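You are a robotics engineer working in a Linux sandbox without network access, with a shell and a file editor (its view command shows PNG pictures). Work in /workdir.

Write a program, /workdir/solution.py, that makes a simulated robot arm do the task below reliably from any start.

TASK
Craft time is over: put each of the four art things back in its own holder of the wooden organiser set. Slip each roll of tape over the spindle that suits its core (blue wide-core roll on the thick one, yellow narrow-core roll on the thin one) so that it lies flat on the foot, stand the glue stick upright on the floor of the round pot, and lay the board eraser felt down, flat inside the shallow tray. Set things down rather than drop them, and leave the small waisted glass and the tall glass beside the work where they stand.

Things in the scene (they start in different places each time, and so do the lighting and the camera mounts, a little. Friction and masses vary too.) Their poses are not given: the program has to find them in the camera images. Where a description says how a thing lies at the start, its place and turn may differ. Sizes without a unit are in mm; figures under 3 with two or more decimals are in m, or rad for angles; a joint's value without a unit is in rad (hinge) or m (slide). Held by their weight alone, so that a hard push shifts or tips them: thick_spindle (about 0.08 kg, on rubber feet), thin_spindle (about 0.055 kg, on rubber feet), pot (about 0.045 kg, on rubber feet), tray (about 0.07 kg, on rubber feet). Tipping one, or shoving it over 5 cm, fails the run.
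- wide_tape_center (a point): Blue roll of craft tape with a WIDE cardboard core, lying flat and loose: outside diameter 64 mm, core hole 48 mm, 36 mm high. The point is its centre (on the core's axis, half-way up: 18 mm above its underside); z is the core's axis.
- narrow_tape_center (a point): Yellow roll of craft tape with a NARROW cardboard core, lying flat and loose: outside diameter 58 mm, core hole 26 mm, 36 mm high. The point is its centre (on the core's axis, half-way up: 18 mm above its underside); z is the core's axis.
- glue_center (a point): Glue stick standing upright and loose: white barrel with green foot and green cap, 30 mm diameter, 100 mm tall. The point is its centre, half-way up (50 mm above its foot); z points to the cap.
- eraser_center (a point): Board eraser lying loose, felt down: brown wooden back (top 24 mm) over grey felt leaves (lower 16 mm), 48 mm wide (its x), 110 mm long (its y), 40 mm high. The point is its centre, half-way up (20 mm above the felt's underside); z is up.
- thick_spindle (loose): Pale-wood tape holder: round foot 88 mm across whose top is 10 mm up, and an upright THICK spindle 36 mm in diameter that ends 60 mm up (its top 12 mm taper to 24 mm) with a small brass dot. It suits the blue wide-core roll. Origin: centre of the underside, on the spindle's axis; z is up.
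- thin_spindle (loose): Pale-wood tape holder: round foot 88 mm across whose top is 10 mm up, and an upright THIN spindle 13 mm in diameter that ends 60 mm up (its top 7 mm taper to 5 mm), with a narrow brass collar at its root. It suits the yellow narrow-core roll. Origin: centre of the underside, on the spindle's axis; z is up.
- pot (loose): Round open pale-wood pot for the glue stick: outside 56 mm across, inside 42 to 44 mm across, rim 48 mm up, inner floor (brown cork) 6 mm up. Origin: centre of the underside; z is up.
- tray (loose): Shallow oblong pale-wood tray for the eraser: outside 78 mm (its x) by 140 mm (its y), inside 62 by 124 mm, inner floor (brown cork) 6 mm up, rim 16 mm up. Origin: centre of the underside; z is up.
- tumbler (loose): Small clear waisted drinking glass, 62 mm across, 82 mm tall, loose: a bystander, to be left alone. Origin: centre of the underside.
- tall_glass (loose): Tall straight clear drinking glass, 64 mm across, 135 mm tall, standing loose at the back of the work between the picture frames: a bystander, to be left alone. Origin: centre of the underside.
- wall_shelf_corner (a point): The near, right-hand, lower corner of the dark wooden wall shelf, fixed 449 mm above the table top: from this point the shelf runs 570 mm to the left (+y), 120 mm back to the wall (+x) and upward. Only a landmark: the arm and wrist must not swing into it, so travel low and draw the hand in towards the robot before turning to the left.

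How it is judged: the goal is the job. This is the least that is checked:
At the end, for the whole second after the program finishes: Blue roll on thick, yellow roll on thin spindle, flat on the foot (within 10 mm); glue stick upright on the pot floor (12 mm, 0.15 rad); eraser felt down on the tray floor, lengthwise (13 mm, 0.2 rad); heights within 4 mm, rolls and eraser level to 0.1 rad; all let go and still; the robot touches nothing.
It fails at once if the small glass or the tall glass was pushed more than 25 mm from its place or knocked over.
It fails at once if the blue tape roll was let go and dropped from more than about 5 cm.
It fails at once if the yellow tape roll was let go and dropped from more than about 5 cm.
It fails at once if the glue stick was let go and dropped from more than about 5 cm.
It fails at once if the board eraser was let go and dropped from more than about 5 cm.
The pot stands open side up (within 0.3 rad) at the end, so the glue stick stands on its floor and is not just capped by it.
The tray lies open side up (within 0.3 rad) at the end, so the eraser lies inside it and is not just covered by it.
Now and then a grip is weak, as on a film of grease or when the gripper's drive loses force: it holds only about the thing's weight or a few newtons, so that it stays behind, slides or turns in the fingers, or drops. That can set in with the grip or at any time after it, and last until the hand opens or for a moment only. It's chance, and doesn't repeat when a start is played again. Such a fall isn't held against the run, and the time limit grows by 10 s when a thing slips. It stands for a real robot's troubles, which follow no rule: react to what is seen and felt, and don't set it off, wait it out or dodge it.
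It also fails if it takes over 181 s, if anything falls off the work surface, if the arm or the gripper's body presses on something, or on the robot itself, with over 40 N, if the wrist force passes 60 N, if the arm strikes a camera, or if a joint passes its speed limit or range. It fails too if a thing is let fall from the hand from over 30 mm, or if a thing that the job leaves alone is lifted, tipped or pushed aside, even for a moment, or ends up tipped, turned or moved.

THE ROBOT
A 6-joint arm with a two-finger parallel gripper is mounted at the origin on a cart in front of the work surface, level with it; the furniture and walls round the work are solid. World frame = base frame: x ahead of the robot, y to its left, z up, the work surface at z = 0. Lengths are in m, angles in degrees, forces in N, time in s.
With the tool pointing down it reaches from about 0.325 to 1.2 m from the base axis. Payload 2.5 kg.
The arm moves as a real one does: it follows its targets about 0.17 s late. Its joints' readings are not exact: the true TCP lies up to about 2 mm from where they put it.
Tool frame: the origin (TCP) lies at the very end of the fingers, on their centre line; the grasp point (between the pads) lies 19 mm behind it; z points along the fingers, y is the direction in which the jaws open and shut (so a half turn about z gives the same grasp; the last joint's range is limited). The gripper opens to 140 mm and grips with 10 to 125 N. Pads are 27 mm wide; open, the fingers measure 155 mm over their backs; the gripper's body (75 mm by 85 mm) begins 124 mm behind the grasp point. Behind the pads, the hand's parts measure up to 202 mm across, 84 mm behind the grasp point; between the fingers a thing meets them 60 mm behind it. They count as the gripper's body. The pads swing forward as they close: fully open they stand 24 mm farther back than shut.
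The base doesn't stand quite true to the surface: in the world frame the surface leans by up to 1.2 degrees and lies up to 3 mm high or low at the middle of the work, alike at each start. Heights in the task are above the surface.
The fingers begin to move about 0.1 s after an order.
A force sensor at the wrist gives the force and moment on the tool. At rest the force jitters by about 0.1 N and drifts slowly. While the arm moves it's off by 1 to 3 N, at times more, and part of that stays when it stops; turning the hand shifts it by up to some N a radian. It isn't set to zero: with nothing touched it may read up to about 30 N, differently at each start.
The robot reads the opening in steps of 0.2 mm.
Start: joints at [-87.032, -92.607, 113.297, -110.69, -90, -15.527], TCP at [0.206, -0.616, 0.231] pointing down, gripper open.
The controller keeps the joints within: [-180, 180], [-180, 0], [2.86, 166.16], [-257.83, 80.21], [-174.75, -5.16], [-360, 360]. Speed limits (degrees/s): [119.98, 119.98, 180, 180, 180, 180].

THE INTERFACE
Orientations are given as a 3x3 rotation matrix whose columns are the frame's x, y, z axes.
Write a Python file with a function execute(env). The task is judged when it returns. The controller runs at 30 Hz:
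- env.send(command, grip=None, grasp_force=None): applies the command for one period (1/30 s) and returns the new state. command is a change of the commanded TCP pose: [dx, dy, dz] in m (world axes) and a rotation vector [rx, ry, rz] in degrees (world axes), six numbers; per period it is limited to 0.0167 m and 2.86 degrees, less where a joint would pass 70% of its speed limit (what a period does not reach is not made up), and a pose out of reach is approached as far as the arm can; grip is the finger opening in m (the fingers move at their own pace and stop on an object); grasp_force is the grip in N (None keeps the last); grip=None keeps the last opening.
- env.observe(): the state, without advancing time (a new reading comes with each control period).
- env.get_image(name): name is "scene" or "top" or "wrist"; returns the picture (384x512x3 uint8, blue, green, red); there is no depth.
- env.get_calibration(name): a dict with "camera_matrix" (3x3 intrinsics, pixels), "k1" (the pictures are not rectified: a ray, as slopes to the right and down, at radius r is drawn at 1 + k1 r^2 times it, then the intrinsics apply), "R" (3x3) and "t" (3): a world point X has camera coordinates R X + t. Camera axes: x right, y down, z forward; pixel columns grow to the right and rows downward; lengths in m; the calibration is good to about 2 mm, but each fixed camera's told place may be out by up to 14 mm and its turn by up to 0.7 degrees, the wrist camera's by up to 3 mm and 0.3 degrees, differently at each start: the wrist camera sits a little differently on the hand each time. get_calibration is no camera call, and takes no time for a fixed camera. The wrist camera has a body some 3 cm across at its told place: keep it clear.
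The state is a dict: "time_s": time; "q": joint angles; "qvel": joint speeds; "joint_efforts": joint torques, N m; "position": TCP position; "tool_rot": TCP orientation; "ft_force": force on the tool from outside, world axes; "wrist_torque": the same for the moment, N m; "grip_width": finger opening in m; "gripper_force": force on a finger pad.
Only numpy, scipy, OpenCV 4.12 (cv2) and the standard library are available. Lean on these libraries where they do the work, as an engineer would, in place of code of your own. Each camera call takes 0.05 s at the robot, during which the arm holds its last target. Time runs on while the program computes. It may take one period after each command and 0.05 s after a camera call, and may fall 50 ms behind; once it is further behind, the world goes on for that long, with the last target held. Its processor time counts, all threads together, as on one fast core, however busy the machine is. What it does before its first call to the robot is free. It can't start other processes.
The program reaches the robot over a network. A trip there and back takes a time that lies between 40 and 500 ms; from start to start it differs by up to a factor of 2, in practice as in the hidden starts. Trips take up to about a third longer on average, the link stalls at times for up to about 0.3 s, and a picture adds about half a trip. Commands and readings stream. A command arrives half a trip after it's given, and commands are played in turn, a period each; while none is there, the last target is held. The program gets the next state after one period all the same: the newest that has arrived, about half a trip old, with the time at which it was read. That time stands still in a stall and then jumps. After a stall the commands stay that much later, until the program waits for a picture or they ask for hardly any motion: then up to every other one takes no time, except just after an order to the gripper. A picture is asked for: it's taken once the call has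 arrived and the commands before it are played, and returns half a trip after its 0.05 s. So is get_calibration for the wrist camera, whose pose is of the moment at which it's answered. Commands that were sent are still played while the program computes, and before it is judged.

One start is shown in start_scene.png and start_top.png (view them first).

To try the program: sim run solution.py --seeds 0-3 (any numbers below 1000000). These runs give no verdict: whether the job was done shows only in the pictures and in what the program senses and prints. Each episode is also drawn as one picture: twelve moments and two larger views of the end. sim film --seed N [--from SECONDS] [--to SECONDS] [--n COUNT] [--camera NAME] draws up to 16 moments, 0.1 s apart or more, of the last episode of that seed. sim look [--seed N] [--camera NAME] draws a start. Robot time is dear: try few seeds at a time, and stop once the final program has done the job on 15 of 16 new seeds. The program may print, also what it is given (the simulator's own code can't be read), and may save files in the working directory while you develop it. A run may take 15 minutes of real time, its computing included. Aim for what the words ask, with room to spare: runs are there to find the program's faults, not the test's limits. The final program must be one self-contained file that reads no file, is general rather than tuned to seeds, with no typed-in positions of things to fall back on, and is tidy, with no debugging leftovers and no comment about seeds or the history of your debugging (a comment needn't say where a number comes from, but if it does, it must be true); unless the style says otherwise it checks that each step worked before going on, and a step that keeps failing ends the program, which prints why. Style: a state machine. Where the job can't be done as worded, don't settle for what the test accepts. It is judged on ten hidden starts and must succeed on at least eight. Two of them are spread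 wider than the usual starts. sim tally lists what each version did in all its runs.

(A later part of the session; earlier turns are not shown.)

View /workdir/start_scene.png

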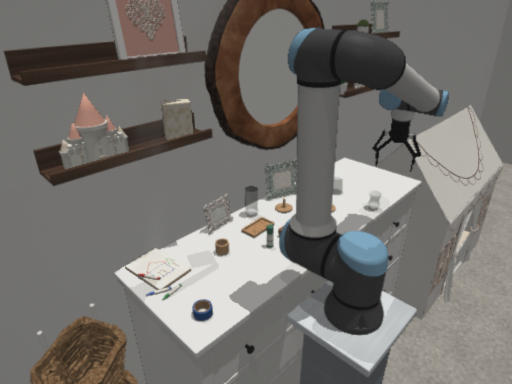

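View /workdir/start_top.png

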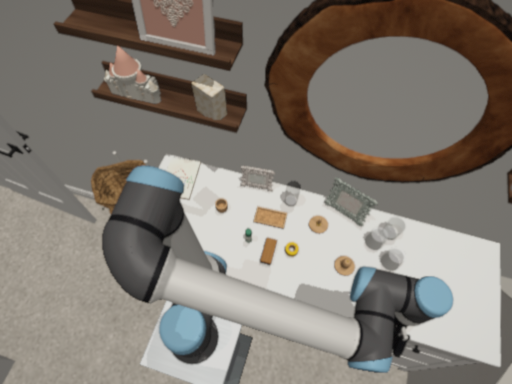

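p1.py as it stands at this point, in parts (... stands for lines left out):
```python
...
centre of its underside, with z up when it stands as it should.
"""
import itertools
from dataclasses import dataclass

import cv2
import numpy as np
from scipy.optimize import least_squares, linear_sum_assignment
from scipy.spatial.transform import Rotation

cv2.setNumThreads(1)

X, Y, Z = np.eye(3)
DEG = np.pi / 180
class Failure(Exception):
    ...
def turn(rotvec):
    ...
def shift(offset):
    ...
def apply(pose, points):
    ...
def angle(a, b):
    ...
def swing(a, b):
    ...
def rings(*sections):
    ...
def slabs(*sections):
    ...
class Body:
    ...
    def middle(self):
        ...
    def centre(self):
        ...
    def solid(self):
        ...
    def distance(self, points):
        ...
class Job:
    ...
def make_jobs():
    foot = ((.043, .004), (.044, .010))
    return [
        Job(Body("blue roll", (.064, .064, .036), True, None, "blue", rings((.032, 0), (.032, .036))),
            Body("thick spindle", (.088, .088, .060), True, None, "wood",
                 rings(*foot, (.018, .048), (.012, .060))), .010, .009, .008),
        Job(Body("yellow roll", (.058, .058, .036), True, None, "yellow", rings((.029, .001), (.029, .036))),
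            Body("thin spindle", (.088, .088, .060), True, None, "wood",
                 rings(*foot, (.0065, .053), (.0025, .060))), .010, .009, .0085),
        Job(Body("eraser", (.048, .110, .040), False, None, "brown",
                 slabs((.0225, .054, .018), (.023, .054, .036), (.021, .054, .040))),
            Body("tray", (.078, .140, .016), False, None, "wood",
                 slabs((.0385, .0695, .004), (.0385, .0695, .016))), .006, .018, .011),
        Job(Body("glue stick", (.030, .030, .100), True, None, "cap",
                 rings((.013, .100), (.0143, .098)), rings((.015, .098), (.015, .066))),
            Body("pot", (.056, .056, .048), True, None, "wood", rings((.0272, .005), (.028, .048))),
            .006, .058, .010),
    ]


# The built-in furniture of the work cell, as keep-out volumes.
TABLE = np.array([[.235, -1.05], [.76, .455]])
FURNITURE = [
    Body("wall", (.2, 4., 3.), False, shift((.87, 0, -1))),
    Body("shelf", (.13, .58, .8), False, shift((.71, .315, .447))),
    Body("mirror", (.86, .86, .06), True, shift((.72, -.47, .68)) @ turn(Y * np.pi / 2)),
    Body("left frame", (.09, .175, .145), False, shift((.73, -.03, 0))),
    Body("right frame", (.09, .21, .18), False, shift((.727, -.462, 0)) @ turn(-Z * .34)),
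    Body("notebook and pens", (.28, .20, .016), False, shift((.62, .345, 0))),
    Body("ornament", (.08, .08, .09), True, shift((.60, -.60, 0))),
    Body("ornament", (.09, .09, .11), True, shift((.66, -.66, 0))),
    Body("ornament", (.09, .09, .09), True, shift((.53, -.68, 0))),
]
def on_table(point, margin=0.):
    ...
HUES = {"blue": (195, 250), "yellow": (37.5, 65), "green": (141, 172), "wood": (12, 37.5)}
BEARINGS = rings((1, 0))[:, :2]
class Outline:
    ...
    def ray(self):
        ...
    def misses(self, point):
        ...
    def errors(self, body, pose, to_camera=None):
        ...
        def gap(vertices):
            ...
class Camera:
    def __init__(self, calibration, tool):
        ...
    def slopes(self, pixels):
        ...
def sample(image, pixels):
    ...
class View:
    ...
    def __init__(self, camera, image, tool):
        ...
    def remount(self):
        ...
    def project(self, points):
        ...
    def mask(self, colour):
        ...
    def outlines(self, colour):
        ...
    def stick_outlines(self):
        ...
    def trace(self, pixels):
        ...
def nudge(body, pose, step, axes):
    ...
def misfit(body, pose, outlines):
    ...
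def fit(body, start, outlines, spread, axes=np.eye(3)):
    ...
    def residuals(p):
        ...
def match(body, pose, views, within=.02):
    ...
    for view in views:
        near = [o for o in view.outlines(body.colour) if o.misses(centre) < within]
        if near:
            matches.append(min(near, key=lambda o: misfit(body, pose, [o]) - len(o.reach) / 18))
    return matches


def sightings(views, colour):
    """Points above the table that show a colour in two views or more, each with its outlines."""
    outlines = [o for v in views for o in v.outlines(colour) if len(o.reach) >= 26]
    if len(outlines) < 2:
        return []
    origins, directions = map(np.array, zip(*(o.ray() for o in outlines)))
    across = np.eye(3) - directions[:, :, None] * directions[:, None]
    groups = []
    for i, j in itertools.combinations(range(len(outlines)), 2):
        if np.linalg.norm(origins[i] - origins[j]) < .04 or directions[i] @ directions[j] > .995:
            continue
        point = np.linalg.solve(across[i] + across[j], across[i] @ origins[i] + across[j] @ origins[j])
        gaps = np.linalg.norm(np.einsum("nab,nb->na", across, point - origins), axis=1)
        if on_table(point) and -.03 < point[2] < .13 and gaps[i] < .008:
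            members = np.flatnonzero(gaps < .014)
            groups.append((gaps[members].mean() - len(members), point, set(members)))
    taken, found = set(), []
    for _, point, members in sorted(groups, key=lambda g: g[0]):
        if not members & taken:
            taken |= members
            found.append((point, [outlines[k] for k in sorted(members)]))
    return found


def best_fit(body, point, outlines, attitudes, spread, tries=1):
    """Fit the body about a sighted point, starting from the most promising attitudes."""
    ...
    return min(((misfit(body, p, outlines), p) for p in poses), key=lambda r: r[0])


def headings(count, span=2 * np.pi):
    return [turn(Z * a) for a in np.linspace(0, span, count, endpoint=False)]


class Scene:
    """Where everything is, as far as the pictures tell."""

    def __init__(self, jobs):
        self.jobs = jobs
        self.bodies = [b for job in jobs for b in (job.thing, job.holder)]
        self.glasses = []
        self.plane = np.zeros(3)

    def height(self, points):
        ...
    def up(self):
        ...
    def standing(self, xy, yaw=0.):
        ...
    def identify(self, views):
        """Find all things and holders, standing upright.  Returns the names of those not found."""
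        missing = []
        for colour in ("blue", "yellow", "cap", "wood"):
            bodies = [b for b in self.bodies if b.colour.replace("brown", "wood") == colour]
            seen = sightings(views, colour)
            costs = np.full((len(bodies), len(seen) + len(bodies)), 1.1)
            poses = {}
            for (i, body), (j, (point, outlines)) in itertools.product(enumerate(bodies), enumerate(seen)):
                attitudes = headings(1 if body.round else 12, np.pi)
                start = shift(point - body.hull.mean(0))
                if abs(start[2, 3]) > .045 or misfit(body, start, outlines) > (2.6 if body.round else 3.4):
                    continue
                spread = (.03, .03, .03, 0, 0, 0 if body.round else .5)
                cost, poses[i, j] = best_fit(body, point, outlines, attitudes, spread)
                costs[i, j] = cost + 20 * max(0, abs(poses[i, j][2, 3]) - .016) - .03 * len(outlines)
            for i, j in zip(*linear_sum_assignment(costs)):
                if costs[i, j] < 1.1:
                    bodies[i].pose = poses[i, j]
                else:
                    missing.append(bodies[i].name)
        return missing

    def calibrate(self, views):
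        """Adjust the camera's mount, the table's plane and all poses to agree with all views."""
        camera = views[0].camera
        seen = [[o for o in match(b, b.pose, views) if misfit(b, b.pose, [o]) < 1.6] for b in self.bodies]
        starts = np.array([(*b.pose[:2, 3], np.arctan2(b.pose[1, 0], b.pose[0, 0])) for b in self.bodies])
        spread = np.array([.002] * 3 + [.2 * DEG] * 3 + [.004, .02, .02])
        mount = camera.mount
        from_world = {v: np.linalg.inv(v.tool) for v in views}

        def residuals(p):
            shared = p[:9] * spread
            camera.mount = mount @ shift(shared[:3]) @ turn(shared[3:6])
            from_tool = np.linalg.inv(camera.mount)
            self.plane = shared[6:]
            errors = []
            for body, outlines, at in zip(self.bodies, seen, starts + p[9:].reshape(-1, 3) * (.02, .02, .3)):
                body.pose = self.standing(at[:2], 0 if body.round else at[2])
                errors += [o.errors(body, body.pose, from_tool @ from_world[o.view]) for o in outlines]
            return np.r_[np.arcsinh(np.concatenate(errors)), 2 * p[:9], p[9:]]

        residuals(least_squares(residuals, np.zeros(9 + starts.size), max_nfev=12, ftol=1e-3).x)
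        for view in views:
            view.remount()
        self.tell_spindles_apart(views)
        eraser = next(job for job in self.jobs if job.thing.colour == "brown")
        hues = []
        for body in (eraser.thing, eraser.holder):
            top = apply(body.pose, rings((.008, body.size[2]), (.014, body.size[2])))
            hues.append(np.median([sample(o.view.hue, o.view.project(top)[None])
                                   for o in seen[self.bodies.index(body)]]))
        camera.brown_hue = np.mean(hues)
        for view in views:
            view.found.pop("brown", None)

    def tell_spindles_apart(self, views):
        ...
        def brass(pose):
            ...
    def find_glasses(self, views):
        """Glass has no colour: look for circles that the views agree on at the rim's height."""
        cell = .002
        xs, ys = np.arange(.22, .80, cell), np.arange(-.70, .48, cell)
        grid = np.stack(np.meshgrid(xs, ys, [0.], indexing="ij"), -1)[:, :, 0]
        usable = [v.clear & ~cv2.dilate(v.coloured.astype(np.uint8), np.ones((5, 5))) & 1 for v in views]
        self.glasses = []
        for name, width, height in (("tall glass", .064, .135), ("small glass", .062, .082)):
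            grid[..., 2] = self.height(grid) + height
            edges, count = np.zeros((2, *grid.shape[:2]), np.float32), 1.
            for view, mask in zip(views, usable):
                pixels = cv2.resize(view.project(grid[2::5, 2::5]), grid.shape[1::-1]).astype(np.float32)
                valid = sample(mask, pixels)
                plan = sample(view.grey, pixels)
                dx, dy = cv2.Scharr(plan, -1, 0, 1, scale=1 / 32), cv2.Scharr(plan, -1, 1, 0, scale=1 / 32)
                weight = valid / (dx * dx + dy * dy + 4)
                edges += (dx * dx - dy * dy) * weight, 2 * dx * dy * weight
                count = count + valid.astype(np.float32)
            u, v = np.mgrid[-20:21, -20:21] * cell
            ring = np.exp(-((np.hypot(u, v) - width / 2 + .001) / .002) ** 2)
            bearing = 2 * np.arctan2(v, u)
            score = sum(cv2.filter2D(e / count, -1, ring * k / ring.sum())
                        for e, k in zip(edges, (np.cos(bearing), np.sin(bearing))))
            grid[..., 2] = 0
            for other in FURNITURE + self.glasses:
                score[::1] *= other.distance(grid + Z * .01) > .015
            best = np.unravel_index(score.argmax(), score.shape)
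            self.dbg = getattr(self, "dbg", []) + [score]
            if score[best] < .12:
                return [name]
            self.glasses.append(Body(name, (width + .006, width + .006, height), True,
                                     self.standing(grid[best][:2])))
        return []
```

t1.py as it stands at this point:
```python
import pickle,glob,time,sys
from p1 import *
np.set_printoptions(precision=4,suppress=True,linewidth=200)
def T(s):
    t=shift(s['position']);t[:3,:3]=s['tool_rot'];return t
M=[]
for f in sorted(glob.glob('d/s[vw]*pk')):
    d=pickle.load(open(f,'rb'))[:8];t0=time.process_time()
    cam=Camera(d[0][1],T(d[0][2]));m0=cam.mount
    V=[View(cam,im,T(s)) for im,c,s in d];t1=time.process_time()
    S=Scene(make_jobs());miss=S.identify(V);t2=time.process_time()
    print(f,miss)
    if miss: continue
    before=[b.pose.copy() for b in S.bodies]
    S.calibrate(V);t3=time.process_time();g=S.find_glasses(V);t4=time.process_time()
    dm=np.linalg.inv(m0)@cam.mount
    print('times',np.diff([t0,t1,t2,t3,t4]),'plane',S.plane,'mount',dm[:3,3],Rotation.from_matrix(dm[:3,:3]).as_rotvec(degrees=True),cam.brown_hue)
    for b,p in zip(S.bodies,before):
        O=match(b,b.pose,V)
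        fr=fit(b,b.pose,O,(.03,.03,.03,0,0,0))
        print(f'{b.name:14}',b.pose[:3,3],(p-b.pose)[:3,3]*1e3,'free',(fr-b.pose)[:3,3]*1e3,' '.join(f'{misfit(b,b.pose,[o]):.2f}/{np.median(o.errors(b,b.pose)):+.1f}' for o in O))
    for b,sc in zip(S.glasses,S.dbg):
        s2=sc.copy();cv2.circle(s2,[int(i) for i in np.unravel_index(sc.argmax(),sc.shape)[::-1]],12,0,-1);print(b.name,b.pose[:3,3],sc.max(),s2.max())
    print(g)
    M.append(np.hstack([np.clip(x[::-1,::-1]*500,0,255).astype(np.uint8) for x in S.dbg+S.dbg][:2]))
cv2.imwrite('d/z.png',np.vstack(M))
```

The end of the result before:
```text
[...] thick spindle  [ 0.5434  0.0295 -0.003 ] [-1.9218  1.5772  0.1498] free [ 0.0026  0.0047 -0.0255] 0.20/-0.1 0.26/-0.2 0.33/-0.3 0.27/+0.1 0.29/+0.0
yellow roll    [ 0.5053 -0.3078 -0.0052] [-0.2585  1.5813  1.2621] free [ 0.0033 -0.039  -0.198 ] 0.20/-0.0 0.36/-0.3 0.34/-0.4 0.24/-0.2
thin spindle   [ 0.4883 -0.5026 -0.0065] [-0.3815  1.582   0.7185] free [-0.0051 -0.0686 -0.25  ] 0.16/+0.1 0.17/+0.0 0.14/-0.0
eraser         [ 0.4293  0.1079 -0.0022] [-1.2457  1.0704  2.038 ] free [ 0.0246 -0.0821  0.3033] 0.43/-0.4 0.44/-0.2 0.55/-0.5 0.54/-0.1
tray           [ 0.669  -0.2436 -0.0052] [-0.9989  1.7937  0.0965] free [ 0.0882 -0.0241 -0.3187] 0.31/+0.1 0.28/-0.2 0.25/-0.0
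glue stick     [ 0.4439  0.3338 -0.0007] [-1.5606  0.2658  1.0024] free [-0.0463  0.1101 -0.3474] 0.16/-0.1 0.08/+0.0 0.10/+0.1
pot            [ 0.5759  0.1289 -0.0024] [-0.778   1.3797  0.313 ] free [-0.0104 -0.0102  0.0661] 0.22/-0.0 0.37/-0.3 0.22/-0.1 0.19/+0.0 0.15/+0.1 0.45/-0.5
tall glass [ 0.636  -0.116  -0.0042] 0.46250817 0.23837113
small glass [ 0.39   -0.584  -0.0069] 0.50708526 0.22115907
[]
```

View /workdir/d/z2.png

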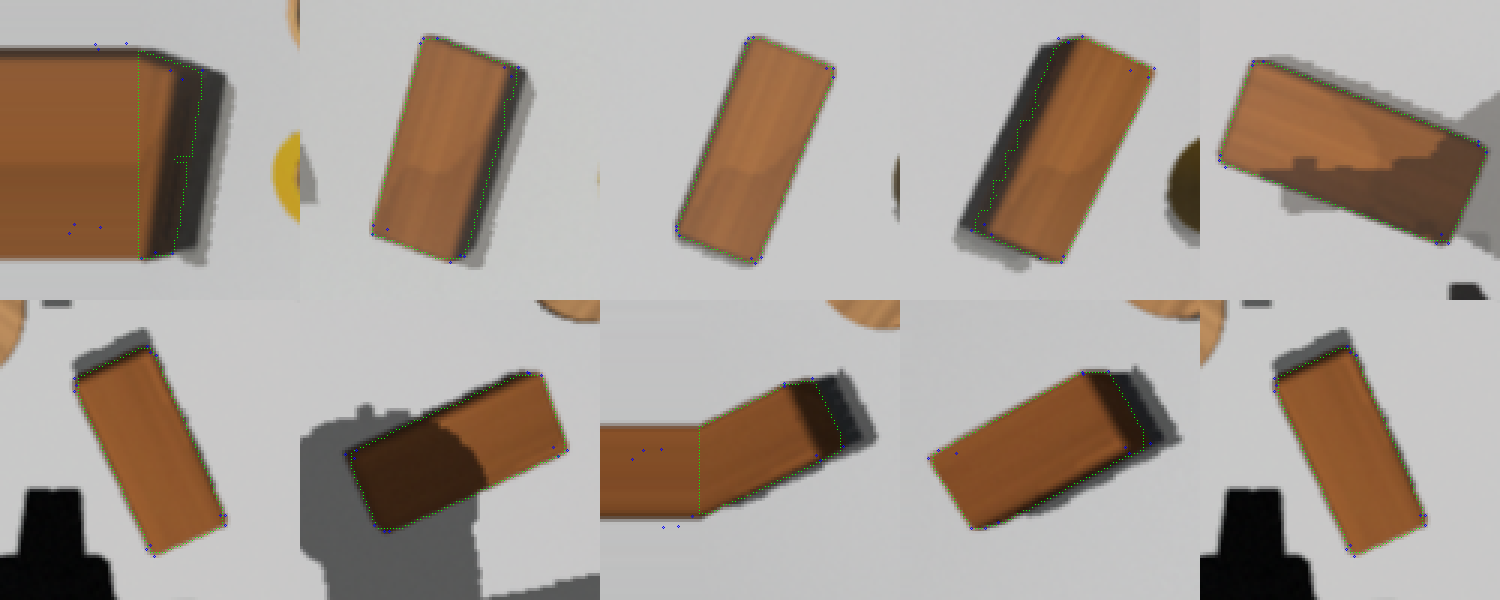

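```bash
cd /workdir; python3 - <<'E'
s=open('p1.py').read()
def R(a,b):
    global s
    assert a in s,a
    s=s.replace(a,b)
R("slabs((.0225, .054, .018), (.023, .054, .036), (.021, .054, .040))","slabs((.0225, .054, .019), (.024, .051, .035), (.0215, .0535, .040))")
R("rings((.013, .100), (.0143, .098))","rings((.013, .100), (.014, .098))")
R('''def sightings(views, colour):
    """Points above the table that show a colour in two views or more, each with its outlines."""
    outlines = [o for v in views for o in v.outlines(colour) if len(o.reach) >= 26]
    if len(outlines) < 2:
        return []''','''def sightings(views, colour, height):
    """Points above the table that show a colour, each with its outlines.

    What is seen whole in a single view only is taken to be at the given height.
    """
    outlines = [o for v in views for o in v.outlines(colour) if len(o.reach) >= 26]
    if not outlines:
        return []''')
R('''            found.append((point, [outlines[k] for k in sorted(members)]))
''','''            found.append((point, [outlines[k] for k in sorted(members)]))
    for k in sorted(set(range(len(outlines))) - taken):
        point = origins[k] + directions[k] * (height - origins[k, 2]) / directions[k, 2]
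        if on_table(point) and all(np.linalg.norm(point - p) > .03 for p, _ in found):
            found.append((point, [outlines[k]]))
''')
R("seen = sightings(views, colour)","seen = sightings(views, colour, np.mean([b.hull[:, 2].mean() for b in bodies]))")
R("""        residuals(least_squares(residuals, np.zeros(9 + starts.size), max_nfev=12, ftol=1e-3).x)
""","""        own = block_diag(*(np.ones((sum(len(o.reach) for o in outlines), 3)) for outlines in seen))
        pattern = np.vstack([np.c_[np.ones((len(own), 9)), own], np.eye(9 + starts.size)])
        residuals(least_squares(residuals, np.zeros(9 + starts.size), jac_sparsity=pattern,
                                max_nfev=12, ftol=1e-3).x)
""")
R("from scipy.optimize","from scipy.linalg import block_diag\nfrom scipy.optimize")
R("""            grid[..., 2] = 0
            for other in FURNITURE + self.glasses:
                score[::1] *= other.distance(grid + Z * .01) > .015
            best = np.unravel_index(score.argmax(), score.shape)
            self.dbg = getattr(self, "dbg", []) + [score]
            if score[best] < .12:
                return [name]
            self.glasses.append(Body(name, (width + .006, width + .006, height), True,
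                                     self.standing(grid[best][:2])))
""","""            spots, score = grid[score > .15] * (1, 1, 0), score[score > .15]
            for other in FURNITURE + self.glasses + self.bodies:
                score *= other.distance(spots + Z * .005) > .015
            if not score.any():
                return [name]
            self.glasses.append(Body(name, (width + .006, width + .006, height), True,
                                     self.standing(spots[score.argmax(), :2])))
""")
R('''# The built-in furniture''','''WHOLE_STICK = Body("glue stick", (.030, .030, .100), True, None, "stick", rings((.0145, 0), (.0145, .100)))

# The built-in furniture''')
R('''

class Scene:''','''

def appearance(thing, pose):
    """The model to match: a glue stick on its side shows its whole length, not its cap's top."""
    return WHOLE_STICK if thing.colour == "cap" and pose[2, 2] < .8 else thing


def wrong_way(thing, pose, views):
    """Outlines can fit a thing end for end: 0 to 1 for a cap or felt that is not where it should be."""
    if thing.colour == "cap":
        points = apply(pose, rings((.003, .074), (.003, .088)))
        return 1 - np.mean([sample(v.mask("green"), v.project(points)[None]) for v in views])
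    if thing.colour == "brown":
        points = apply(pose, slabs((.01, .04, .006), (.01, .02, .006)))
        return np.mean([sample(v.grey * ~v.coloured, v.project(points)[None]) for v in views]) / 100
    return 0.


class Scene:''')
s+='''
    def rested(self, body, pose):
        """The pose moved up or down until the body touches the table."""
        points = apply(pose, body.solid)
        return shift(-Z * (points[:, 2] - self.height(points)).min()) @ pose

    def track(self, body, views, spread=(.01, .01, 0, 0, 0, .1)):
        """Refit a body that is about where it was.  Returns whether the views bear that out."""
        model = appearance(body, body.pose)
        outlines = match(model, body.pose, views, .03)
        if not outlines or max(len(o.reach) for o in outlines) < 16:
            return False
        pose = fit(model, body.pose, outlines, spread)
        if misfit(model, pose, outlines) > (1.2 if model is WHOLE_STICK else .9):
            return False
        body.pose = pose
        return True

    def search(self, job, views):
        """Look for a thing that may be anywhere and any way up.  Returns whether it was found."""
        thing = job.thing
        tips = (0, 90) if thing.round else (0, 90, 180)
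        results = []
        for tip in tips:
            attitudes = [h @ turn(Y * tip * DEG) for h in headings(1 if thing.round and not tip else 16)]
            model = appearance(thing, attitudes[0])
            for point, outlines in sightings(views, model.colour, .02):
                if len(outlines) < 2:
                    continue
                for spread, penalty in (((.02, .02, .02, 0, 0, .3), 0), ((.02, .02, .02, .3, .3, .3), .15)):
                    cost, pose = best_fit(model, point, outlines, attitudes, spread, 2)
                    twin = nudge(model, pose, np.r_[0, 0, 0, np.pi, 0, 0], pose[:3, :3])
                    twin = shift(apply(pose, model.hull.mean(0)) - apply(twin, model.hull.mean(0))) @ twin
                    for option in (pose, twin) if tip == 90 else (pose,):
                        gap = (option - self.rested(thing, option))[2, 3]
                        odd = 40 * max(0, -gap - .003) + 5 * np.clip(gap - .012, 0, .05)
                        odd += .5 * wrong_way(thing, option, [o.view for o in outlines])
                        if cost < 1.2:
                            results.append((cost + penalty + odd, gap, option))
        if not results:
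            return False
        score, gap, pose = min(results, key=lambda r: r[0])
        thing.pose = self.rested(thing, pose) if gap < .003 else pose
        return score < 1.7

    def seated(self, job):
        """Whether the thing is in its holder, as far as it was last seen."""
        relative = np.linalg.inv(job.holder.pose) @ job.thing.pose
        offset = apply(relative, job.thing.middle) - job.thing.middle - Z * job.floor
        level = abs(relative[2, 2]) if "roll" in job.thing.name else relative[2, 2]
        lengthwise = job.thing.round or abs(relative[0, 1]) < .17
        return bool(np.hypot(*offset[:2]) < job.tolerance and abs(offset[2]) < .005
                    and level > np.cos(.1) and lengthwise)

    def obstacles(self, *but):
        """Everything that stands on or round the table."""
        solids = FURNITURE + self.glasses
        for body in self.bodies:
            if body in but:
                continue
            if "spindle" in body.name:
                width = .036 if "thick" in body.name else .014
                solids.append(Body("foot", (.088, .088, .010), True, body.pose))
                solids.append(Body("post", (width, width, .060), True, body.pose))
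            else:
                solids.append(body)
        return solids
'''
open('p1.py','w').write(s)
E
cat > p2.py <<'E'


# ---------------------------------------------------------------------------------- planning
# Motions are planned in "stances": [x, y, z, yaw, lean x, lean y] of the tool, where the lean
# is a rotation vector away from pointing straight down.

DOWN = np.diag([1., -1, -1, 1])
RATE = 30
TURN_SPEED = 75 * DEG
TRAVEL_SPEED, CARRY_SPEED = .28, .18
STANDOFF = .10      # the hand looks at a thing from this far back
HOVER = .018        # a carried thing passes this far over its holder
SLACK = .020        # the open jaws are this much wider than the thing
MAX_LEAN = 50 * DEG


def tool_poses(stances):
    stances = np.atleast_2d(stances)
    lean = Rotation.from_rotvec(np.c_[stances[:, 4:], np.zeros(len(stances))])
    poses = np.tile(np.eye(4), (len(stances), 1, 1))
    poses[:, :3, :3] = (lean * Rotation.from_rotvec(stances[:, 3:4] * Z)).as_matrix()
    poses[:, :3, 3] = stances[:, :3]
    return poses @ DOWN


def stance_of(tool, near_yaw=0.):
    """The stance of a tool pose, with the yaw wound as near to near_yaw as the wrist allows."""
    lean = swing(-Z, tool[:3, 2])
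    level = turn(-lean) @ tool
    yaws = np.arctan2(level[1, 0], level[0, 0]) + np.array([-2, 0, 2]) * np.pi
    yaw = min(yaws[np.abs(yaws) < 265 * DEG], key=lambda y: abs(y - near_yaw))
    return np.r_[tool[:3, 3], yaw, lean[:2]]


def raised(stance, height):
    return stance + np.r_[0, 0, height, 0, 0, 0]


def trajectory(waypoints, speed, ramp=9):
    """One stance per control period through the waypoints, with eased corners and ends."""
    waypoints = np.array(waypoints)
    legs = np.diff(waypoints, axis=0)
    times = np.maximum(np.linalg.norm(legs[:, :3], axis=1) / speed,
                       np.linalg.norm(legs[:, 3:], axis=1) / TURN_SPEED)
    knots = np.r_[0, np.cumsum(times * RATE + 1e-6)]
    ticks = np.arange(-ramp, np.ceil(knots[-1]) + ramp)
    window = np.hanning(ramp + 2)[1:-1]
    return np.stack([np.convolve(np.interp(ticks, knots, w), window / window.sum(), "valid")
                     for w in waypoints.T], 1)[1:]


def setback(opening):
    """How far the fingertips stand behind the TCP."""
    return .1 * (1 - np.sqrt(1 - (4.64 * opening) ** 2))


def hand_spheres(opening):
    """Rows of x, y, z, radius in the tool frame: fingers, body, camera and the end of the wrist."""
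    y, z = opening / 2, -setback(opening)
    finger = [(x, y + .004, z - s, .0055) for x in (-.009, .009) for s in (.0055, .019, .033)]
    finger += [(0, y + .007, z - .052, .015)]
    finger += list(np.linspace((0, y + .016, z - .078, .018), (0, .048, -.165, .019), 4))
    body = [(0, 0, -s, .05) for s in (.185, .23, .275, .32, .35, .38)] + [(.078, .005, -.224, .025)]
    return np.vstack([finger, np.array(finger) * (1, -1, 1, 1), body])


def load_spheres(thing, held):
    points = apply(held, thing.middle + (thing.solid[::3 if thing.round else 1] - thing.middle) * .9)
    points = np.vstack([points, (points + points.mean(0)) / 2, (points + np.roll(points, 2, 0)) / 2])
    return np.c_[points, np.full(len(points), .003)]


def clearances(scene, obstacles, tools, spheres):
    """For each tool pose: the gap to the obstacles (or to the arm's limits), and to the table."""
    points = spheres[:, :3] @ tools[:, :3, :3].transpose(0, 2, 1) + tools[:, None, :3, 3]
    wrist = tools[:, :3, 3] - .36 * tools[:, :3, 2]
    radius = np.hypot(wrist[:, 0], wrist[:, 1])
    pan = np.arctan2(wrist[:, 1], wrist[:, 0]) - np.arcsin(np.minimum(.174 / radius, 1))
    hinge = np.c_[-np.sin(pan), np.cos(pan), 0 * pan]
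    link = np.cross(hinge, tools[:, :3, 2])
    link *= .12 / np.linalg.norm(link, axis=1, keepdims=True)
    arm = [wrist + link / 2] + [wrist + link - hinge * d for d in (0, .08, .16)]
    points = np.concatenate([points, np.stack(arm, 1)], 1)
    radii = np.r_[spheres[:, 3], .05, .055, .055, .06]
    gap = np.minimum(radius, np.hypot(tools[:, 0, 3], tools[:, 1, 3])) - .325
    for body in obstacles:
        gap = np.minimum(gap, (body.distance(points) - radii).min(1))
    return gap, (points[..., 2] - scene.height(points) - radii).min(1)


def crowding(gap, wanted=.025):
    """The cost of a narrow gap, reckoned like all costs here in seconds."""
    return 12 * (np.maximum(wanted - gap, 0) / wanted) ** 2


@dataclass
class Plan:
    cost: float
    start: np.ndarray    # the thing's pose now ...
    goal: np.ndarray     # ... and where it is to go
    grasp: np.ndarray    # the tool in the thing's frame
    width: float
    staging: bool = False


def symmetries(thing):
    spins = headings(24 if thing.round else 2)
    if "roll" in thing.name:
        spins += [shift(2 * thing.middle) @ turn(Y * np.pi) @ s for s in spins]
    return np.array(spins)


def grasps(job):
    """(cost, tool pose in the thing's frame, width) for each way of taking hold of the thing."""
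    thing = job.thing
    pivot = job.grip_height + (.017 if thing.colour == "cap" else .009)
    jaws = [(0, thing.size[0], 0)] if thing.round else [(90, thing.size[0], 0), (0, thing.size[1], 2)]
    pitches = (0, 15, -15, 30, -30, 45, -45, 90, -90, 135, -135)
    for (heading, width, cost), pitch, reach in itertools.product(jaws, pitches, (pivot - job.grip_height, .002)):
        tool = shift(Z * pivot) @ turn(Z * heading * DEG) @ turn(Y * pitch * DEG) @ DOWN
        yield cost + 3 * (reach < .003), tool @ shift(Z * (reach + setback(width))), width


def stance_costs(scene, job, poses, grasp, width, placing):
    """What it costs to have the hand on the thing at each of the poses; inf if it cannot be."""
    tools = poses @ grasp
    lean = np.arccos(np.clip(-tools[:, 2, 2], -1, 1))
    costs = np.full(len(tools), np.inf)
    usable = (lean < MAX_LEAN) & (np.abs(tools[:, 2, 1]) < .45)
    if usable.any():
        tools = tools[usable]
        back = tools @ shift(-Z * STANDOFF)
        lifted = shift(Z * (.075 if placing else .03)) @ tools
        spheres = hand_spheres(width + SLACK)
        gaps = clearances(scene, scene.obstacles(job.thing, job.holder), np.vstack([tools, back, lifted]), spheres)
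        gap = gaps[0].reshape(3, -1).min(0)
        own = [b for b in scene.obstacles(job.thing) if b.pose is job.holder.pose]
        own_gap, floor = clearances(scene, own, tools, hand_spheres(width + SLACK / 2))
        cost = crowding(gap) + crowding(own_gap, .008) + 6 * lean[usable] + 12 * np.abs(tools[:, 2, 1])
        costs[usable] = np.where((gap > -.002) & (own_gap > .001) & (floor > .003), cost, np.inf)
    return costs


def plan_move(scene, job, start, goal, yaw):
    """The best grasp and turn for taking the thing from start to goal, or None."""
    if job.thing.round and abs(start[2, 2]) < .995:     # make a level jaw axis one of the options
        level = start[:3, :3].T @ np.cross(Z, start[:3, 2])
        start = start @ turn(Z * np.arctan2(-level[0], level[1]))
    starts, goals = start @ symmetries(job.thing), goal @ symmetries(job.thing)
    best = None
    for cost, grasp, width in grasps(job):
        if best and best.cost < cost + 6 * np.arccos(np.clip(-(goals @ grasp)[:, 2, 2].min(), -1, 1)) + 1:
            continue
        pick = stance_costs(scene, job, starts, grasp, width, False)
        if np.isinf(pick).all():
            continue
        place = stance_costs(scene, job, goals, grasp, width, True)
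        first, second = (np.arctan2(-t[:, 0, 1], t[:, 1, 1]) + np.pi for t in (starts @ grasp, goals @ grasp))
        turns = [np.abs((a + np.pi) % (2 * np.pi) - np.pi) for a in (first - yaw, first[:, None] - second)]
        total = cost + (pick + .5 * turns[0])[:, None] + place + 1.2 * turns[1]
        i, j = np.unravel_index(total.argmin(), total.shape)
        if total[i, j] < (best.cost if best else np.inf):
            best = Plan(total[i, j], starts[i], goals[j], grasp, width)
    return best


def seat(job):
    return job.holder.pose @ shift(Z * job.floor)


def free_spots(scene, thing, near):
    """Roomy places on the table, best first."""
    grid = np.stack(np.meshgrid(np.arange(.38, .6, .03), np.arange(-.5, .34, .03), [.005]), -1).reshape(-1, 3)
    room = np.min([b.distance(grid) for b in scene.obstacles(thing)], 0)
    merit = np.minimum(room, max(thing.size) / 2 + .05) - .08 * np.linalg.norm((grid - near)[:, :2], axis=1)
    spots = []
    for point in grid[np.argsort(-merit)]:
        if all(np.linalg.norm(point[:2] - s) > .08 for s in spots):
            spots.append(point[:2])
    return spots[:4]


def plan_staging(scene, job, yaw):
    """Where no one grasp will do: a move to a free spot from which the holder can be reached."""
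    thing = job.thing
    for spot in free_spots(scene, thing, thing.centre):
        for heading, tip in ((0, 0), (90, 0), (90, 90), (-90, 90)):
            pose = scene.standing(spot, heading * DEG) @ turn(Y * tip * DEG) @ shift(-thing.middle)
            pose = scene.rested(thing, pose)
            plan = plan_move(scene, job, thing.pose, pose, yaw)
            if plan and plan_move(scene, job, pose, seat(job), yaw):
                plan.staging = True
                return plan
    return None


def plan_route(scene, start, end, opening, thing=None, held=None):
    """Waypoints that keep clear of everything.  A load goes low, and round things if it can."""
    spheres, speed = hand_spheres(opening), TRAVEL_SPEED
    obstacles = scene.obstacles(thing)
    levels = max(start[2], end[2]) + np.array([0, .04, .08, .13])
    if thing:
        spheres, speed = np.vstack([spheres, load_spheres(thing, held)]), CARRY_SPEED
        levels = np.r_[start[2] + np.array([.015, .06, .10, .14]), max(start[2], end[2])]
    best = (np.inf, None, None)
    side = np.cross(Z, end[:3] - start[:3])
    side /= np.linalg.norm(side) + 1e-9
    for level, swerve in itertools.product(levels, (0, .07, -.07, .14, -.14)):
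        first, last = raised(start, level - start[2]), raised(end, level - end[2])
        via = (first + last) / 2 + np.r_[side * swerve, 0, 0, 0]
        waypoints = [start, first, via, last, end]
        if level < end[2]:
            way = (via - last) / (np.linalg.norm((via - last)[:2]) + 1e-9)
            if np.linalg.norm((via - last)[:2]) < .12:
                continue
            waypoints[3:4] = last + way * .115, end + way * .085
        path = trajectory(waypoints, speed)
        cost = len(path) / RATE + (30 * level if thing else 0)
        if cost > best[0]:
            continue
        path = path[min(8, len(path) - 1)::3]
        tools = tool_poses(path)
        gap, floor = clearances(scene, obstacles, tools, spheres)
        gap = np.minimum(gap, floor + .008)
        cost += crowding(gap).mean() + crowding(gap.min(), .018)
        if thing:
            under = (tools @ held)[:, :3] @ np.r_[thing.middle, 1] * (1, 1, 0) + Z * .005
            room = np.min([b.distance(under) for b in obstacles], 0)
            edge = np.minimum(under[:, :2] - TABLE[0], TABLE[1] - under[:, :2]).min(1)
            cost += .25 * np.sum(room < .035) + .25 * np.sum(edge < .10)
        if cost < best[0]:
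            best = (cost, waypoints[1:], gap.min())
    if best[2] < -.006:
        raise Failure("no clear way for the hand")
    return best[1]


# ------------------------------------------------------------------------------------- robot

GRIP_FORCE = 25.


class Robot:
    def __init__(self, env):
        self.env = env
        self.state = env.observe()
        self.stance = stance_of(self.tool)    # as commanded
        self.opening = self.state["grip_width"]
        self.camera = Camera(env.get_calibration("wrist"), self.tool)

    @property
    def tool(self):
        """The tool's pose as last read."""
        pose = shift(self.state["position"])
        pose[:3, :3] = self.state["tool_rot"]
        return pose

    @property
    def force(self):
        return np.array(self.state["ft_force"])

    def step(self, stance):
        before, after = tool_poses([self.stance, stance])
        rotvec = Rotation.from_matrix(after[:3, :3] @ before[:3, :3].T).as_rotvec(degrees=True)
        self.state = self.env.send(np.r_[stance[:3] - self.stance[:3], rotvec],
                                   grip=self.opening, grasp_force=GRIP_FORCE)
        self.stance = stance

    def move(self, waypoints, speed=TRAVEL_SPEED, stop=None, ramp=9):
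        """Go through the waypoints and come to rest.  Returns False if stop() cut that short."""
        rest_force = self.force
        for stance in trajectory([self.stance, *waypoints], speed, ramp):
            self.step(stance)
            if stop and stop():
                return False
            if np.linalg.norm(self.force - rest_force) > 35:
                self.back_off()
                raise Failure("the hand ran into something")
        for _ in range(40):
            self.step(self.stance)
            if stop and stop():
                return False
            if np.abs(self.state["qvel"]).max() < .5 and \
                    np.linalg.norm(self.tool[:3, 3] - self.stance[:3]) < .0005:
                return True
        self.stance = stance_of(self.tool, self.stance[3])     # the controller fell short
        return self.move(waypoints[-1:], speed, stop) if self.short_of(waypoints[-1]) else True

    def short_of(self, stance):
        gap = np.linalg.norm(self.stance[:3] - stance[:3])
        if gap > .01:
            raise Failure("the arm cannot reach its target")
        return False

    def back_off(self):
        """The commands run ahead of the arm: take them back to where it was last read."""
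        target = stance_of(self.tool, self.stance[3])
        for stance in trajectory([self.stance, target], TRAVEL_SPEED, 2):
            self.step(stance)
        self.hold(8)

    def hold(self, periods):
        """Stand still.  Returns the mean force."""
        forces = []
        for _ in range(periods):
            self.step(self.stance)
            forces.append(self.force)
        return np.mean(forces, 0)

    def feel(self, stance, speed, limit):
        """Move until the force changes by the limit.  Returns whether something was touched."""
        rest_force = self.hold(2)
        if self.move([stance], speed, lambda: np.linalg.norm(self.force - rest_force) > limit, 6):
            return False
        self.back_off()
        return True

    def grip(self, opening):
        """Move the fingers, and wait until they arrive or come to rest on something."""
        self.opening = opening
        widths = []
        for _ in range(3 * RATE):
            self.step(self.stance)
            widths.append(self.state["grip_width"])
            if abs(widths[-1] - opening) < .001:
                return
            if len(widths) > 8 and np.ptp(widths[-6:]) < .0005 and abs(widths[-1] - widths[0]) > .002:
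                return

    def look(self):
        image = self.env.get_image("wrist")
        self.state = self.env.observe()
        return View(self.camera, image, self.tool)


# ----------------------------------------------------------------------------- state machine

SURVEY = [np.array([x, y, .27, yaw * DEG, 0, lean * DEG]) for x, y, yaw, lean in (
    (.48, -.45, -90, 0), (.48, -.19, -90, 0), (.48, .07, -90, 0), (.46, .36, -90, 0),
    (.34, .27, 0, 0), (.54, -.02, 0, -12), (.54, -.32, 0, -12), (.37, -.22, 0, 0))]
SECOND_SURVEY = [np.array([x, y, .27, 0, 0, 0]) for x, y in (
    (.40, -.45), (.53, -.45), (.53, -.15), (.38, 0.), (.50, .2), (.33, .36))]
MAX_ATTEMPTS = 5


class TidyUp:
    """Each state is a method that returns the next state, or None when the job is done."""

    def __init__(self, env):
        self.robot = Robot(env)
        self.scene = Scene(make_jobs())
        self.job = None
        self.plan = None
        self.held = None        # the thing's pose in the tool frame
        self.width = None       # the opening at which the fingers met it
        self.blocked = 0

    def run(self):
        state = self.survey
        while state:
            state = state()

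    def say(self, text):
        print(f"{self.robot.state['time_s']:6.1f} s  {self.job.thing.name + ': ' if self.job else ''}{text}")

    def travel(self, stance, opening):
        robot = self.robot
        route = plan_route(self.scene, robot.stance, stance, max(opening, robot.opening))
        robot.opening = opening
        robot.move(route)

    def pictures(self, stances):
        views = []
        for stance in stances:
            self.robot.move([stance])
            views.append(self.robot.look())
        return views

    def aim(self, pose, back=0.):
        """The stance at which the held thing is at the pose, drawn back along the fingers."""
        return stance_of(pose @ np.linalg.inv(self.held) @ shift(-Z * back), self.robot.stance[3])

    def lost(self):
        return self.robot.state["grip_width"] < self.width - .006

    def check_hold(self):
        """See how the thing sits in the fingers.  Returns (slide, turn), or None if it is unclear."""
        view, thing = self.robot.look(), self.job.thing
        expected = view.tool @ self.held
        model = appearance(thing, expected)
        outlines = match(model, expected, [view], .04)
        if not outlines:
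            return (0., 0.) if model is WHOLE_STICK else None
        pose = fit(model, expected, outlines, (.003, .0005, .003, .005, .04, .01), view.tool[:3, :3])
        if misfit(model, pose, outlines) > 1.3:
            return (0., 0.) if model is WHOLE_STICK else None
        self.held = np.linalg.inv(view.tool) @ pose
        return (np.linalg.norm(apply(pose, thing.middle) - apply(expected, thing.middle)),
                angle(pose[:3, 2], expected[:3, 2]))

    # States

    def survey(self):
        self.robot.opening = 0.
        views = []
        for stances in (SURVEY, SECOND_SURVEY):
            views += self.pictures(stances)
            missing = self.scene.identify(views)
            if not missing:
                self.scene.calibrate(views)
                missing = self.scene.find_glasses(views)
            if not missing:
                self.say("everything found")
                return self.choose
        raise Failure("cannot find: " + ", ".join(missing))

    def choose(self):
        scene, stance = self.scene, self.robot.stance
        jobs = [job for job in scene.jobs if not scene.seated(job)]
        if not jobs:
            return self.finish
        jobs.sort(key=lambda job: np.linalg.norm(job.thing.centre - stance[:3]))
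        options = []
        for job in jobs:
            plan = plan_move(scene, job, job.thing.pose, seat(job), stance[3])
            if plan:
                options.append((job, plan))
                if plan.cost < 5:
                    break
        self.job, self.plan = min(options, key=lambda o: o[1].cost) if options else \
            (jobs[0], plan_staging(scene, jobs[0], stance[3]))
        if not self.plan:
            raise Failure(f"no room for the hand to move the {self.job.thing.name}")
        self.job.attempts += 1
        if self.job.attempts > MAX_ATTEMPTS:
            raise Failure(f"the {self.job.thing.name} is not in its holder after {MAX_ATTEMPTS} attempts")
        self.job.thing.pose, self.held, self.blocked = self.plan.start, np.linalg.inv(self.plan.grasp), 0
        return self.approach

    def approach(self):
        thing = self.job.thing
        self.travel(self.aim(thing.pose, STANDOFF), self.plan.width + SLACK)
        upright_round = thing.round and abs(thing.pose[2, 2]) > .99
        if not self.scene.track(thing, [self.robot.look()], (.01, .01, 0, 0, 0, 0 if upright_round else .1)) \
                and appearance(thing, thing.pose) is thing:
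            self.say("not where it was")
            return self.search
        return self.grasp

    def grasp(self):
        robot, thing = self.robot, self.job.thing
        robot.grip(self.plan.width + SLACK)
        target = self.aim(thing.pose)
        if robot.feel(target, .10, 7.) and np.linalg.norm(robot.stance[:3] - target[:3]) > .005:
            self.say("the fingers met something on the way down")
            return self.let_go
        self.held = np.linalg.inv(tool_poses(robot.stance)[0]) @ thing.pose
        robot.grip(0.)
        self.width = robot.state["grip_width"]
        if abs(self.width - self.plan.width) > .006:
            self.say(f"the fingers closed to {self.width * 1000:.0f} mm")
            return self.let_go
        self.held[1, 3] -= apply(self.held, thing.middle)[1]     # the jaws have centred it
        return self.lift

    def lift(self):
        robot = self.robot
        ground = robot.stance
        robot.move([raised(ground, .015)], .06)
        slip = None if self.lost() else self.check_hold()
        if slip and slip[0] < .004 and slip[1] < 6 * DEG:
            return self.carry
        self.say("slipped on lifting")
        if not self.lost():
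            robot.feel(ground, .03, 4.)
        return self.let_go

    def carry(self):
        robot, job = self.robot, self.job
        rise = HOVER + (0 if self.plan.staging else job.holder.size[2] - job.floor)
        route = plan_route(self.scene, robot.stance, raised(self.aim(self.plan.goal), rise),
                           self.width, job.thing, self.held)
        if not robot.move(route, CARRY_SPEED, self.lost):
            return self.dropped
        return self.lower if self.plan.staging else self.align

    def align(self):
        slip = self.check_hold()
        if self.lost():
            return self.dropped
        if slip and slip[0] < .015 and slip[1] < 15 * DEG:
            rise = self.robot.stance[2] - self.aim(self.plan.goal)[2]
            self.robot.move([raised(self.aim(self.plan.goal), rise)], .05, ramp=4)
            return self.lower
        self.say("has shifted in the fingers")
        return self.divert

    def divert(self):
        """Head for a free spot, to take a fresh hold there."""
        thing = self.job.thing
        pose = self.robot.tool @ self.held
        spot = free_spots(self.scene, thing, pose[:3, 3])[0]
        self.plan.goal = self.scene.rested(thing, shift((*(spot - apply(pose, thing.middle)[:2]), 0)) @ pose)
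        self.plan.staging = True
        return self.carry

    def lower(self):
        robot = self.robot
        above, target = robot.stance, self.aim(self.plan.goal)
        touched = robot.feel(raised(target, .004), .025 if self.plan.staging else .05, 5.) \
            or robot.feel(raised(target, -.004), .008, 2.)
        if self.lost():
            return self.dropped
        gap = robot.stance[2] - target[2]
        if self.plan.staging or not touched or gap < .006:
            return self.release
        self.say(f"stopped {gap * 1000:.0f} mm above its seat")
        robot.move([above], .08)
        self.blocked += 1
        return self.align if self.blocked < 2 else self.divert

    def release(self):
        self.job.thing.pose = self.robot.tool @ self.held
        self.open_and_withdraw()
        return self.search if self.plan.staging else self.verify

    def verify(self):
        job = self.job
        job.thing.pose = shift(Z * (self.plan.goal - job.thing.pose)[2, 3]) @ job.thing.pose
        job.thing.pose = turn_upright(job.thing, job.thing.pose, self.plan.goal[:3, 2])
        seen = self.scene.track(job.thing, [self.robot.look()], (.005, .005, .002, .02, .02, .05))
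        if seen and self.scene.seated(job):
            self.say("in its holder")
            return self.choose
        self.say("does not look seated")
        return self.search

    def dropped(self):
        self.say("fell from the fingers")
        self.job.thing.pose = self.scene.rested(self.job.thing, self.robot.tool @ self.held)
        self.robot.back_off()
        return self.let_go

    def let_go(self):
        self.open_and_withdraw()
        return self.search

    def open_and_withdraw(self):
        robot = self.robot
        robot.grip(self.plan.width + SLACK * .8)
        robot.move([stance_of(tool_poses(robot.stance)[0] @ shift(-Z * STANDOFF), robot.stance[3])], .15)

    def search(self):
        """Find the thing afresh, near where it was last or else anywhere, and see what else moved."""
        scene, job = self.scene, self.job
        x, y = job.thing.centre[:2]
        side = np.sign(self.robot.stance[1] - y) or 1
        nearby = [np.array([np.clip(x - .07 + dx, .36, .56), y + side * dy, .22, 0, 0, 0])
                  for dx, dy in ((0, .10), (-.03, 0), (0, -.10))]
        for stances in (nearby, SECOND_SURVEY, SURVEY):
            self.travel(stances[0], 0.)
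            views = self.pictures(stances)
            if scene.search(job, views):
                break
        else:
            raise Failure(f"the {job.thing.name} is nowhere to be seen")
        for other in scene.jobs:
            if not scene.seated(other):
                scene.track(other.holder, views)
        self.say("in its holder" if scene.seated(job) else "found")
        return self.choose

    def finish(self):
        self.job = None
        self.say("all four things are in their holders")
        return None


def turn_upright(body, pose, up):
    return nudge(body, pose, np.r_[0, 0, 0, swing(pose[:3, 2], up)], np.eye(3))


def execute(env):
    try:
        TidyUp(env).run()
    except Failure as failure:
        print("Stopped:", failure)
E
cat p1.py p2.py > solution.py
cat > t1.py <<'E'
import pickle,glob,time,sys
from solution import *
np.set_printoptions(precision=4,suppress=True,linewidth=200)
def T(s):
    t=shift(s['position']);t[:3,:3]=s['tool_rot'];return t
for f in sorted(glob.glob('d/s[vw]*pk')):
    d=pickle.load(open(f,'rb'))[:8];t0=time.process_time()
    cam=Camera(d[0][1],T(d[0][2]));m0=cam.mount
    V=[View(cam,im,T(s)) for im,c,s in d];t1=time.process_time()
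    S=Scene(make_jobs());miss=S.identify(V);t2=time.process_time()
    print(f,miss)
    if miss: continue
    S.calibrate(V);t3=time.process_time();g=S.find_glasses(V);t4=time.process_time()
    dm=np.linalg.inv(m0)@cam.mount
    print('times',np.diff([t0,t1,t2,t3,t4]),'plane',S.plane,'mount',dm[:3,3],Rotation.from_matrix(dm[:3,:3]).as_rotvec(degrees=True),cam.brown_hue)
    print(g,[b.pose[:2,3] for b in S.glasses])
    for j in S.jobs:
        t=time.process_time();p=plan_move(S,j,j.thing.pose,seat(j),0);t1=time.process_time()
        if not p: print(j.thing.name,None);continue
        a=stance_of(p.start@p.grasp);b=stance_of(p.goal@p.grasp,a[3])
        r=plan_route(S,raised(a,.015),raised(b,HOVER+j.holder.size[2]-j.floor),p.width,j.thing,np.linalg.inv(p.grasp));t2=time.process_time()
        P=j.thing.pose;ok=S.search(j,V);t3=time.process_time()
        print(f'{j.thing.name:12} {p.cost:.1f} {p.width}',a,b,'via',r[1][:3],np.diff([t,t1,t2,t3]).round(2),ok,((j.thing.pose-P)[:3,3]*1e3).round(1),j.thing.pose[2,2].round(3));j.thing.pose=P
E
OMP_NUM_THREADS=1 python3 t1.py
```

```text
d/sv0_3898.pk []
times [0.1532 0.7185 0.5579 0.6007] plane [-0.003   0.0001  0.0091] mount [-0.0015 -0.001  -0.001 ] [0.005  0.2836 0.2114] 27.15672
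[] [array([ 0.524, -0.62 ]), array([ 0.39 , -0.584])]
blue roll    0.3 0.064 [ 0.5164 -0.1424  0.0011  0.      0.0091 -0.0001] [ 0.5429  0.0293  0.0127  0.      0.0091 -0.0001] via [ 0.3913 -0.0352  0.0311] [0.02 0.07 0.21] True [-0.  -0.1  0.3] 1.0
yellow roll  0.5 0.058 [ 0.5049 -0.3077  0.0004 -0.2618  0.0091 -0.0001] [ 0.4882 -0.5026  0.0086 -0.2618  0.0091 -0.0001] via [ 0.4268 -0.3992  0.0304] [0.03 0.11 0.17] True [-0.  -0.2  0.3] 1.0
eraser       5.4 0.048 [ 0.4301  0.1049  0.0147 -1.1441 -0.2292 -0.1085] [ 0.6691 -0.2458  0.0176 -1.3487 -0.2462 -0.0578] via [ 0.4917 -0.1099  0.0897] [0.09 0.31 0.47] True [-0.1 -0.3  0.5] 1.0
glue stick   0.9 0.03 [ 0.4441  0.3335  0.058   0.      0.0091 -0.0001] [ 0.5757  0.1287  0.0621  0.      0.0091 -0.0001] via [0.451  0.1932 0.088 ] [0.03 0.21 0.08] True [ 0.  -0.9  0.1] 1.0
d/sv1_5900.pk []
times [0.3464 0.3158 0.3361 0.4194] plane [-0.0044 -0.0019  0.0071] mount [-0.0013 -0.0011 -0.0014] [ 0.0545 -0.0312  0.0607] 27.968475
[] [array([ 0.712, -0.2  ]), array([ 0.414, -0.502])]
blue roll    0.7 0.064 [ 0.4348  0.0633  0.0014 -1.0472  0.0071  0.0019] [ 0.6328 -0.3188  0.0083 -1.0472  0.0071  0.0019] via [ 0.4095 -0.1921  0.0764] [0.02 0.32 0.22] True [ 0.3 -0.2  0.2] 1.0
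yellow roll  0.3 0.058 [ 0.4788 -0.2227  0.0001 -0.      0.0071  0.0019] [ 0.5    -0.375   0.009  -0.      0.0071  0.0019] via [ 0.3507 -0.3182  0.0301] [0.04 0.12 0.3 ] True [ 0.1 -0.   0.2] 1.0
eraser       2.2 0.048 [0.3179 0.3669 0.0148 0.5002 0.0071 0.0019] [0.3926 0.2393 0.0197 1.9683 0.0071 0.0019] via [0.4157 0.3385 0.0477] [0.01 0.17 0.29] True [0.1 0.2 0.3] 1.0
glue stick   3.3 0.03 [ 0.5316 -0.1162  0.0525  0.2618  0.0071  0.0019] [ 0.6509 -0.1211  0.0582  0.2618  0.0071  0.0019] via [ 0.5912 -0.1187  0.1182] [0.07 0.1  0.2 ] True [ 0.2 -0.6  0.1] 1.0
d/sv2_3947.pk []
times [0.3441 0.4312 0.4655 0.5147] plane [-0.0028 -0.0017  0.0089] mount [-0.0022  0.0006 -0.0006] [-0.1405  0.1359  0.1521] 28.503048
[] [array([ 0.714, -0.182]), array([ 0.434, -0.506])]
blue roll    0.3 0.064 [ 0.4088 -0.2799  0.0003  0.      0.0089  0.0017] [0.5143 0.1124 0.0136 0.     0.0089 0.0017] via [ 0.5967 -0.1201  0.0753] [0.03 0.31 0.22] True [ 0.1 -0.2  0.3] 1.0
yellow roll  0.5 0.058 [ 0.4529 -0.1357  0.0023 -0.5236  0.0089  0.0017] [ 0.6033 -0.2476  0.011  -0.5236  0.0089  0.0017] via [ 0.4863 -0.2478  0.079 ] [0.03 0.13 0.14] True [ 0.  -0.2  0.3] 1.0
eraser       1.5 0.048 [ 0.4693 -0.0239  0.0134 -0.3527  0.0089  0.0017] [ 0.5883 -0.4079  0.0158 -1.2798  0.0089  0.0017] via [ 0.462  -0.2366  0.0884] [0.01 0.23 0.99] True [ 0.1 -0.2  0.4] 1.0
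glue stick   0.3 0.03 [0.3603 0.3524 0.0585 0.     0.0089 0.0017] [ 0.5358 -0.1662  0.0596  0.      0.0089  0.0017] via [0.3817 0.0706 0.1196] [0.02 0.33 0.04] True [-0.1 -0.4  0.1] 1.0
d/sw0_5900.pk []
times [0.6404 0.6869 0.3591 1.3436] plane [-0.0043 -0.0023  0.0039] mount [-0.0017 -0.0006 -0.0018] [ 0.1857 -0.0603  0.1226] 28.129225
[] [array([ 0.712, -0.2  ]), array([ 0.414, -0.504])]
blue roll    0.6 0.064 [ 0.4349  0.063   0.0009 -1.0472  0.0039  0.0023] [ 0.6333 -0.3194  0.009  -1.0472  0.0039  0.0023] via [ 0.4098 -0.1926  0.0759] [0.03 0.36 0.25] True [ 0.1 -0.2  0.1] 1.0
yellow roll  0.1 0.058 [ 0.4793 -0.2232  0.0005  0.      0.0039  0.0023] [ 0.5005 -0.3753  0.0099  0.      0.0039  0.0023] via [ 0.3512 -0.3185  0.0305] [0.03 0.09 0.1 ] True [0.2 0.  0.1] 1.0
eraser       2.1 0.048 [0.3175 0.3665 0.0134 0.4926 0.0039 0.0023] [0.3928 0.2394 0.0187 1.9668 0.0039 0.0023] via [0.4154 0.3386 0.0467] [0.01 0.15 0.04] False [0. 0. 0.] 1.0
glue stick   3.6 0.03 [ 0.5366 -0.1155  0.0532  0.2612  0.0716 -0.2506] [ 0.6563 -0.1203  0.0589  0.2612  0.0716 -0.2506] via [ 0.5964 -0.1179  0.1189] [0.06 0.1  0.09] True [ 0.3 -0.2  0.1] 1.0
d/sw1_4870.pk []
times [2.8756 0.3653 0.3878 0.3086] plane [-0.0034 -0.0054  0.0028] mount [-0.0009 -0.0005 -0.0011] [0.0293 0.1638 0.1826] 28.189623
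[] [array([ 0.72 , -0.196]), array([ 0.412, -0.534])]
blue roll    0.8 0.064 [ 0.5045 -0.0826  0.0011  0.      0.0028  0.0054] [0.4662 0.2292 0.0122 0.5236 0.0028 0.0054] via [0.4853 0.0733 0.0761] [0.03 0.23 0.2 ] True [ 0.1 -0.1  0.2] 1.0
yellow roll  0.1 0.058 [ 0.4354 -0.0225  0.0025  0.      0.0028  0.0054] [ 0.4628 -0.3331  0.0115  0.      0.0028  0.0054] via [ 0.3794 -0.184   0.0325] [0.03 0.13 0.12] True [ 0.1 -0.1  0.2] 1.0
eraser       6.5 0.11 [ 0.3456  0.2852  0.0033 -0.5936 -0.1436 -0.2116] [ 0.6145  0.0354  0.0071  0.2558  0.0691 -0.2478] via [0.4324 0.109  0.0333] [0.13 0.12 0.05] False [0. 0. 0.] 1.0
glue stick   0.7 0.03 [ 0.3878 -0.4116  0.0534 -1.0472  0.0028  0.0054] [ 0.6294 -0.2798  0.0584 -1.0472  0.0028  0.0054] via [ 0.5756 -0.4686  0.0834] [0.03 0.15 0.08] True [20.2 23.4  4.7] 0.949
d/sw2_3898.pk []
times [0.0829 0.5757 0.5623 0.4678] plane [-0.0038 -0.0026  0.0071] mount [-0.0018 -0.0011 -0.0001] [0.1108 0.2497 0.2933] 27.55368
[] [array([ 0.636, -0.116]), array([ 0.39 , -0.584])]
blue roll    0.3 0.064 [ 0.517  -0.1427  0.0003  0.      0.0071  0.0026] [0.5435 0.0295 0.0115 0.     0.0071 0.0026] via [ 0.3918 -0.0353  0.0303] [0.04 0.12 0.5 ] True [ 0.  -0.1  0.2] 1.0
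yellow roll  0.3 0.058 [ 0.5053 -0.3078  0.      0.      0.0071  0.0026] [ 0.4884 -0.5027  0.0087  0.      0.0071  0.0026] via [ 0.5666 -0.4114  0.03  ] [0.04 0.1  0.14] True [ 0.1 -0.   0.2] 1.0
eraser       6.0 0.048 [ 0.4306  0.105   0.0137 -1.1486 -0.2317 -0.1047] [ 0.6698 -0.2466  0.0166 -1.3547 -0.2486 -0.0536] via [ 0.4344 -0.1496  0.0887] [0.12 0.32 0.45] True [ 0.1 -0.2  0.4] 1.0
glue stick   1.3 0.03 [0.4441 0.3334 0.0564 0.     0.0071 0.0026] [0.5761 0.1285 0.0607 0.     0.0071 0.0026] via [0.4512 0.193  0.0864] [0.03 0.19 0.08] True [ 0.2 -0.6  0.1] 1.0
```

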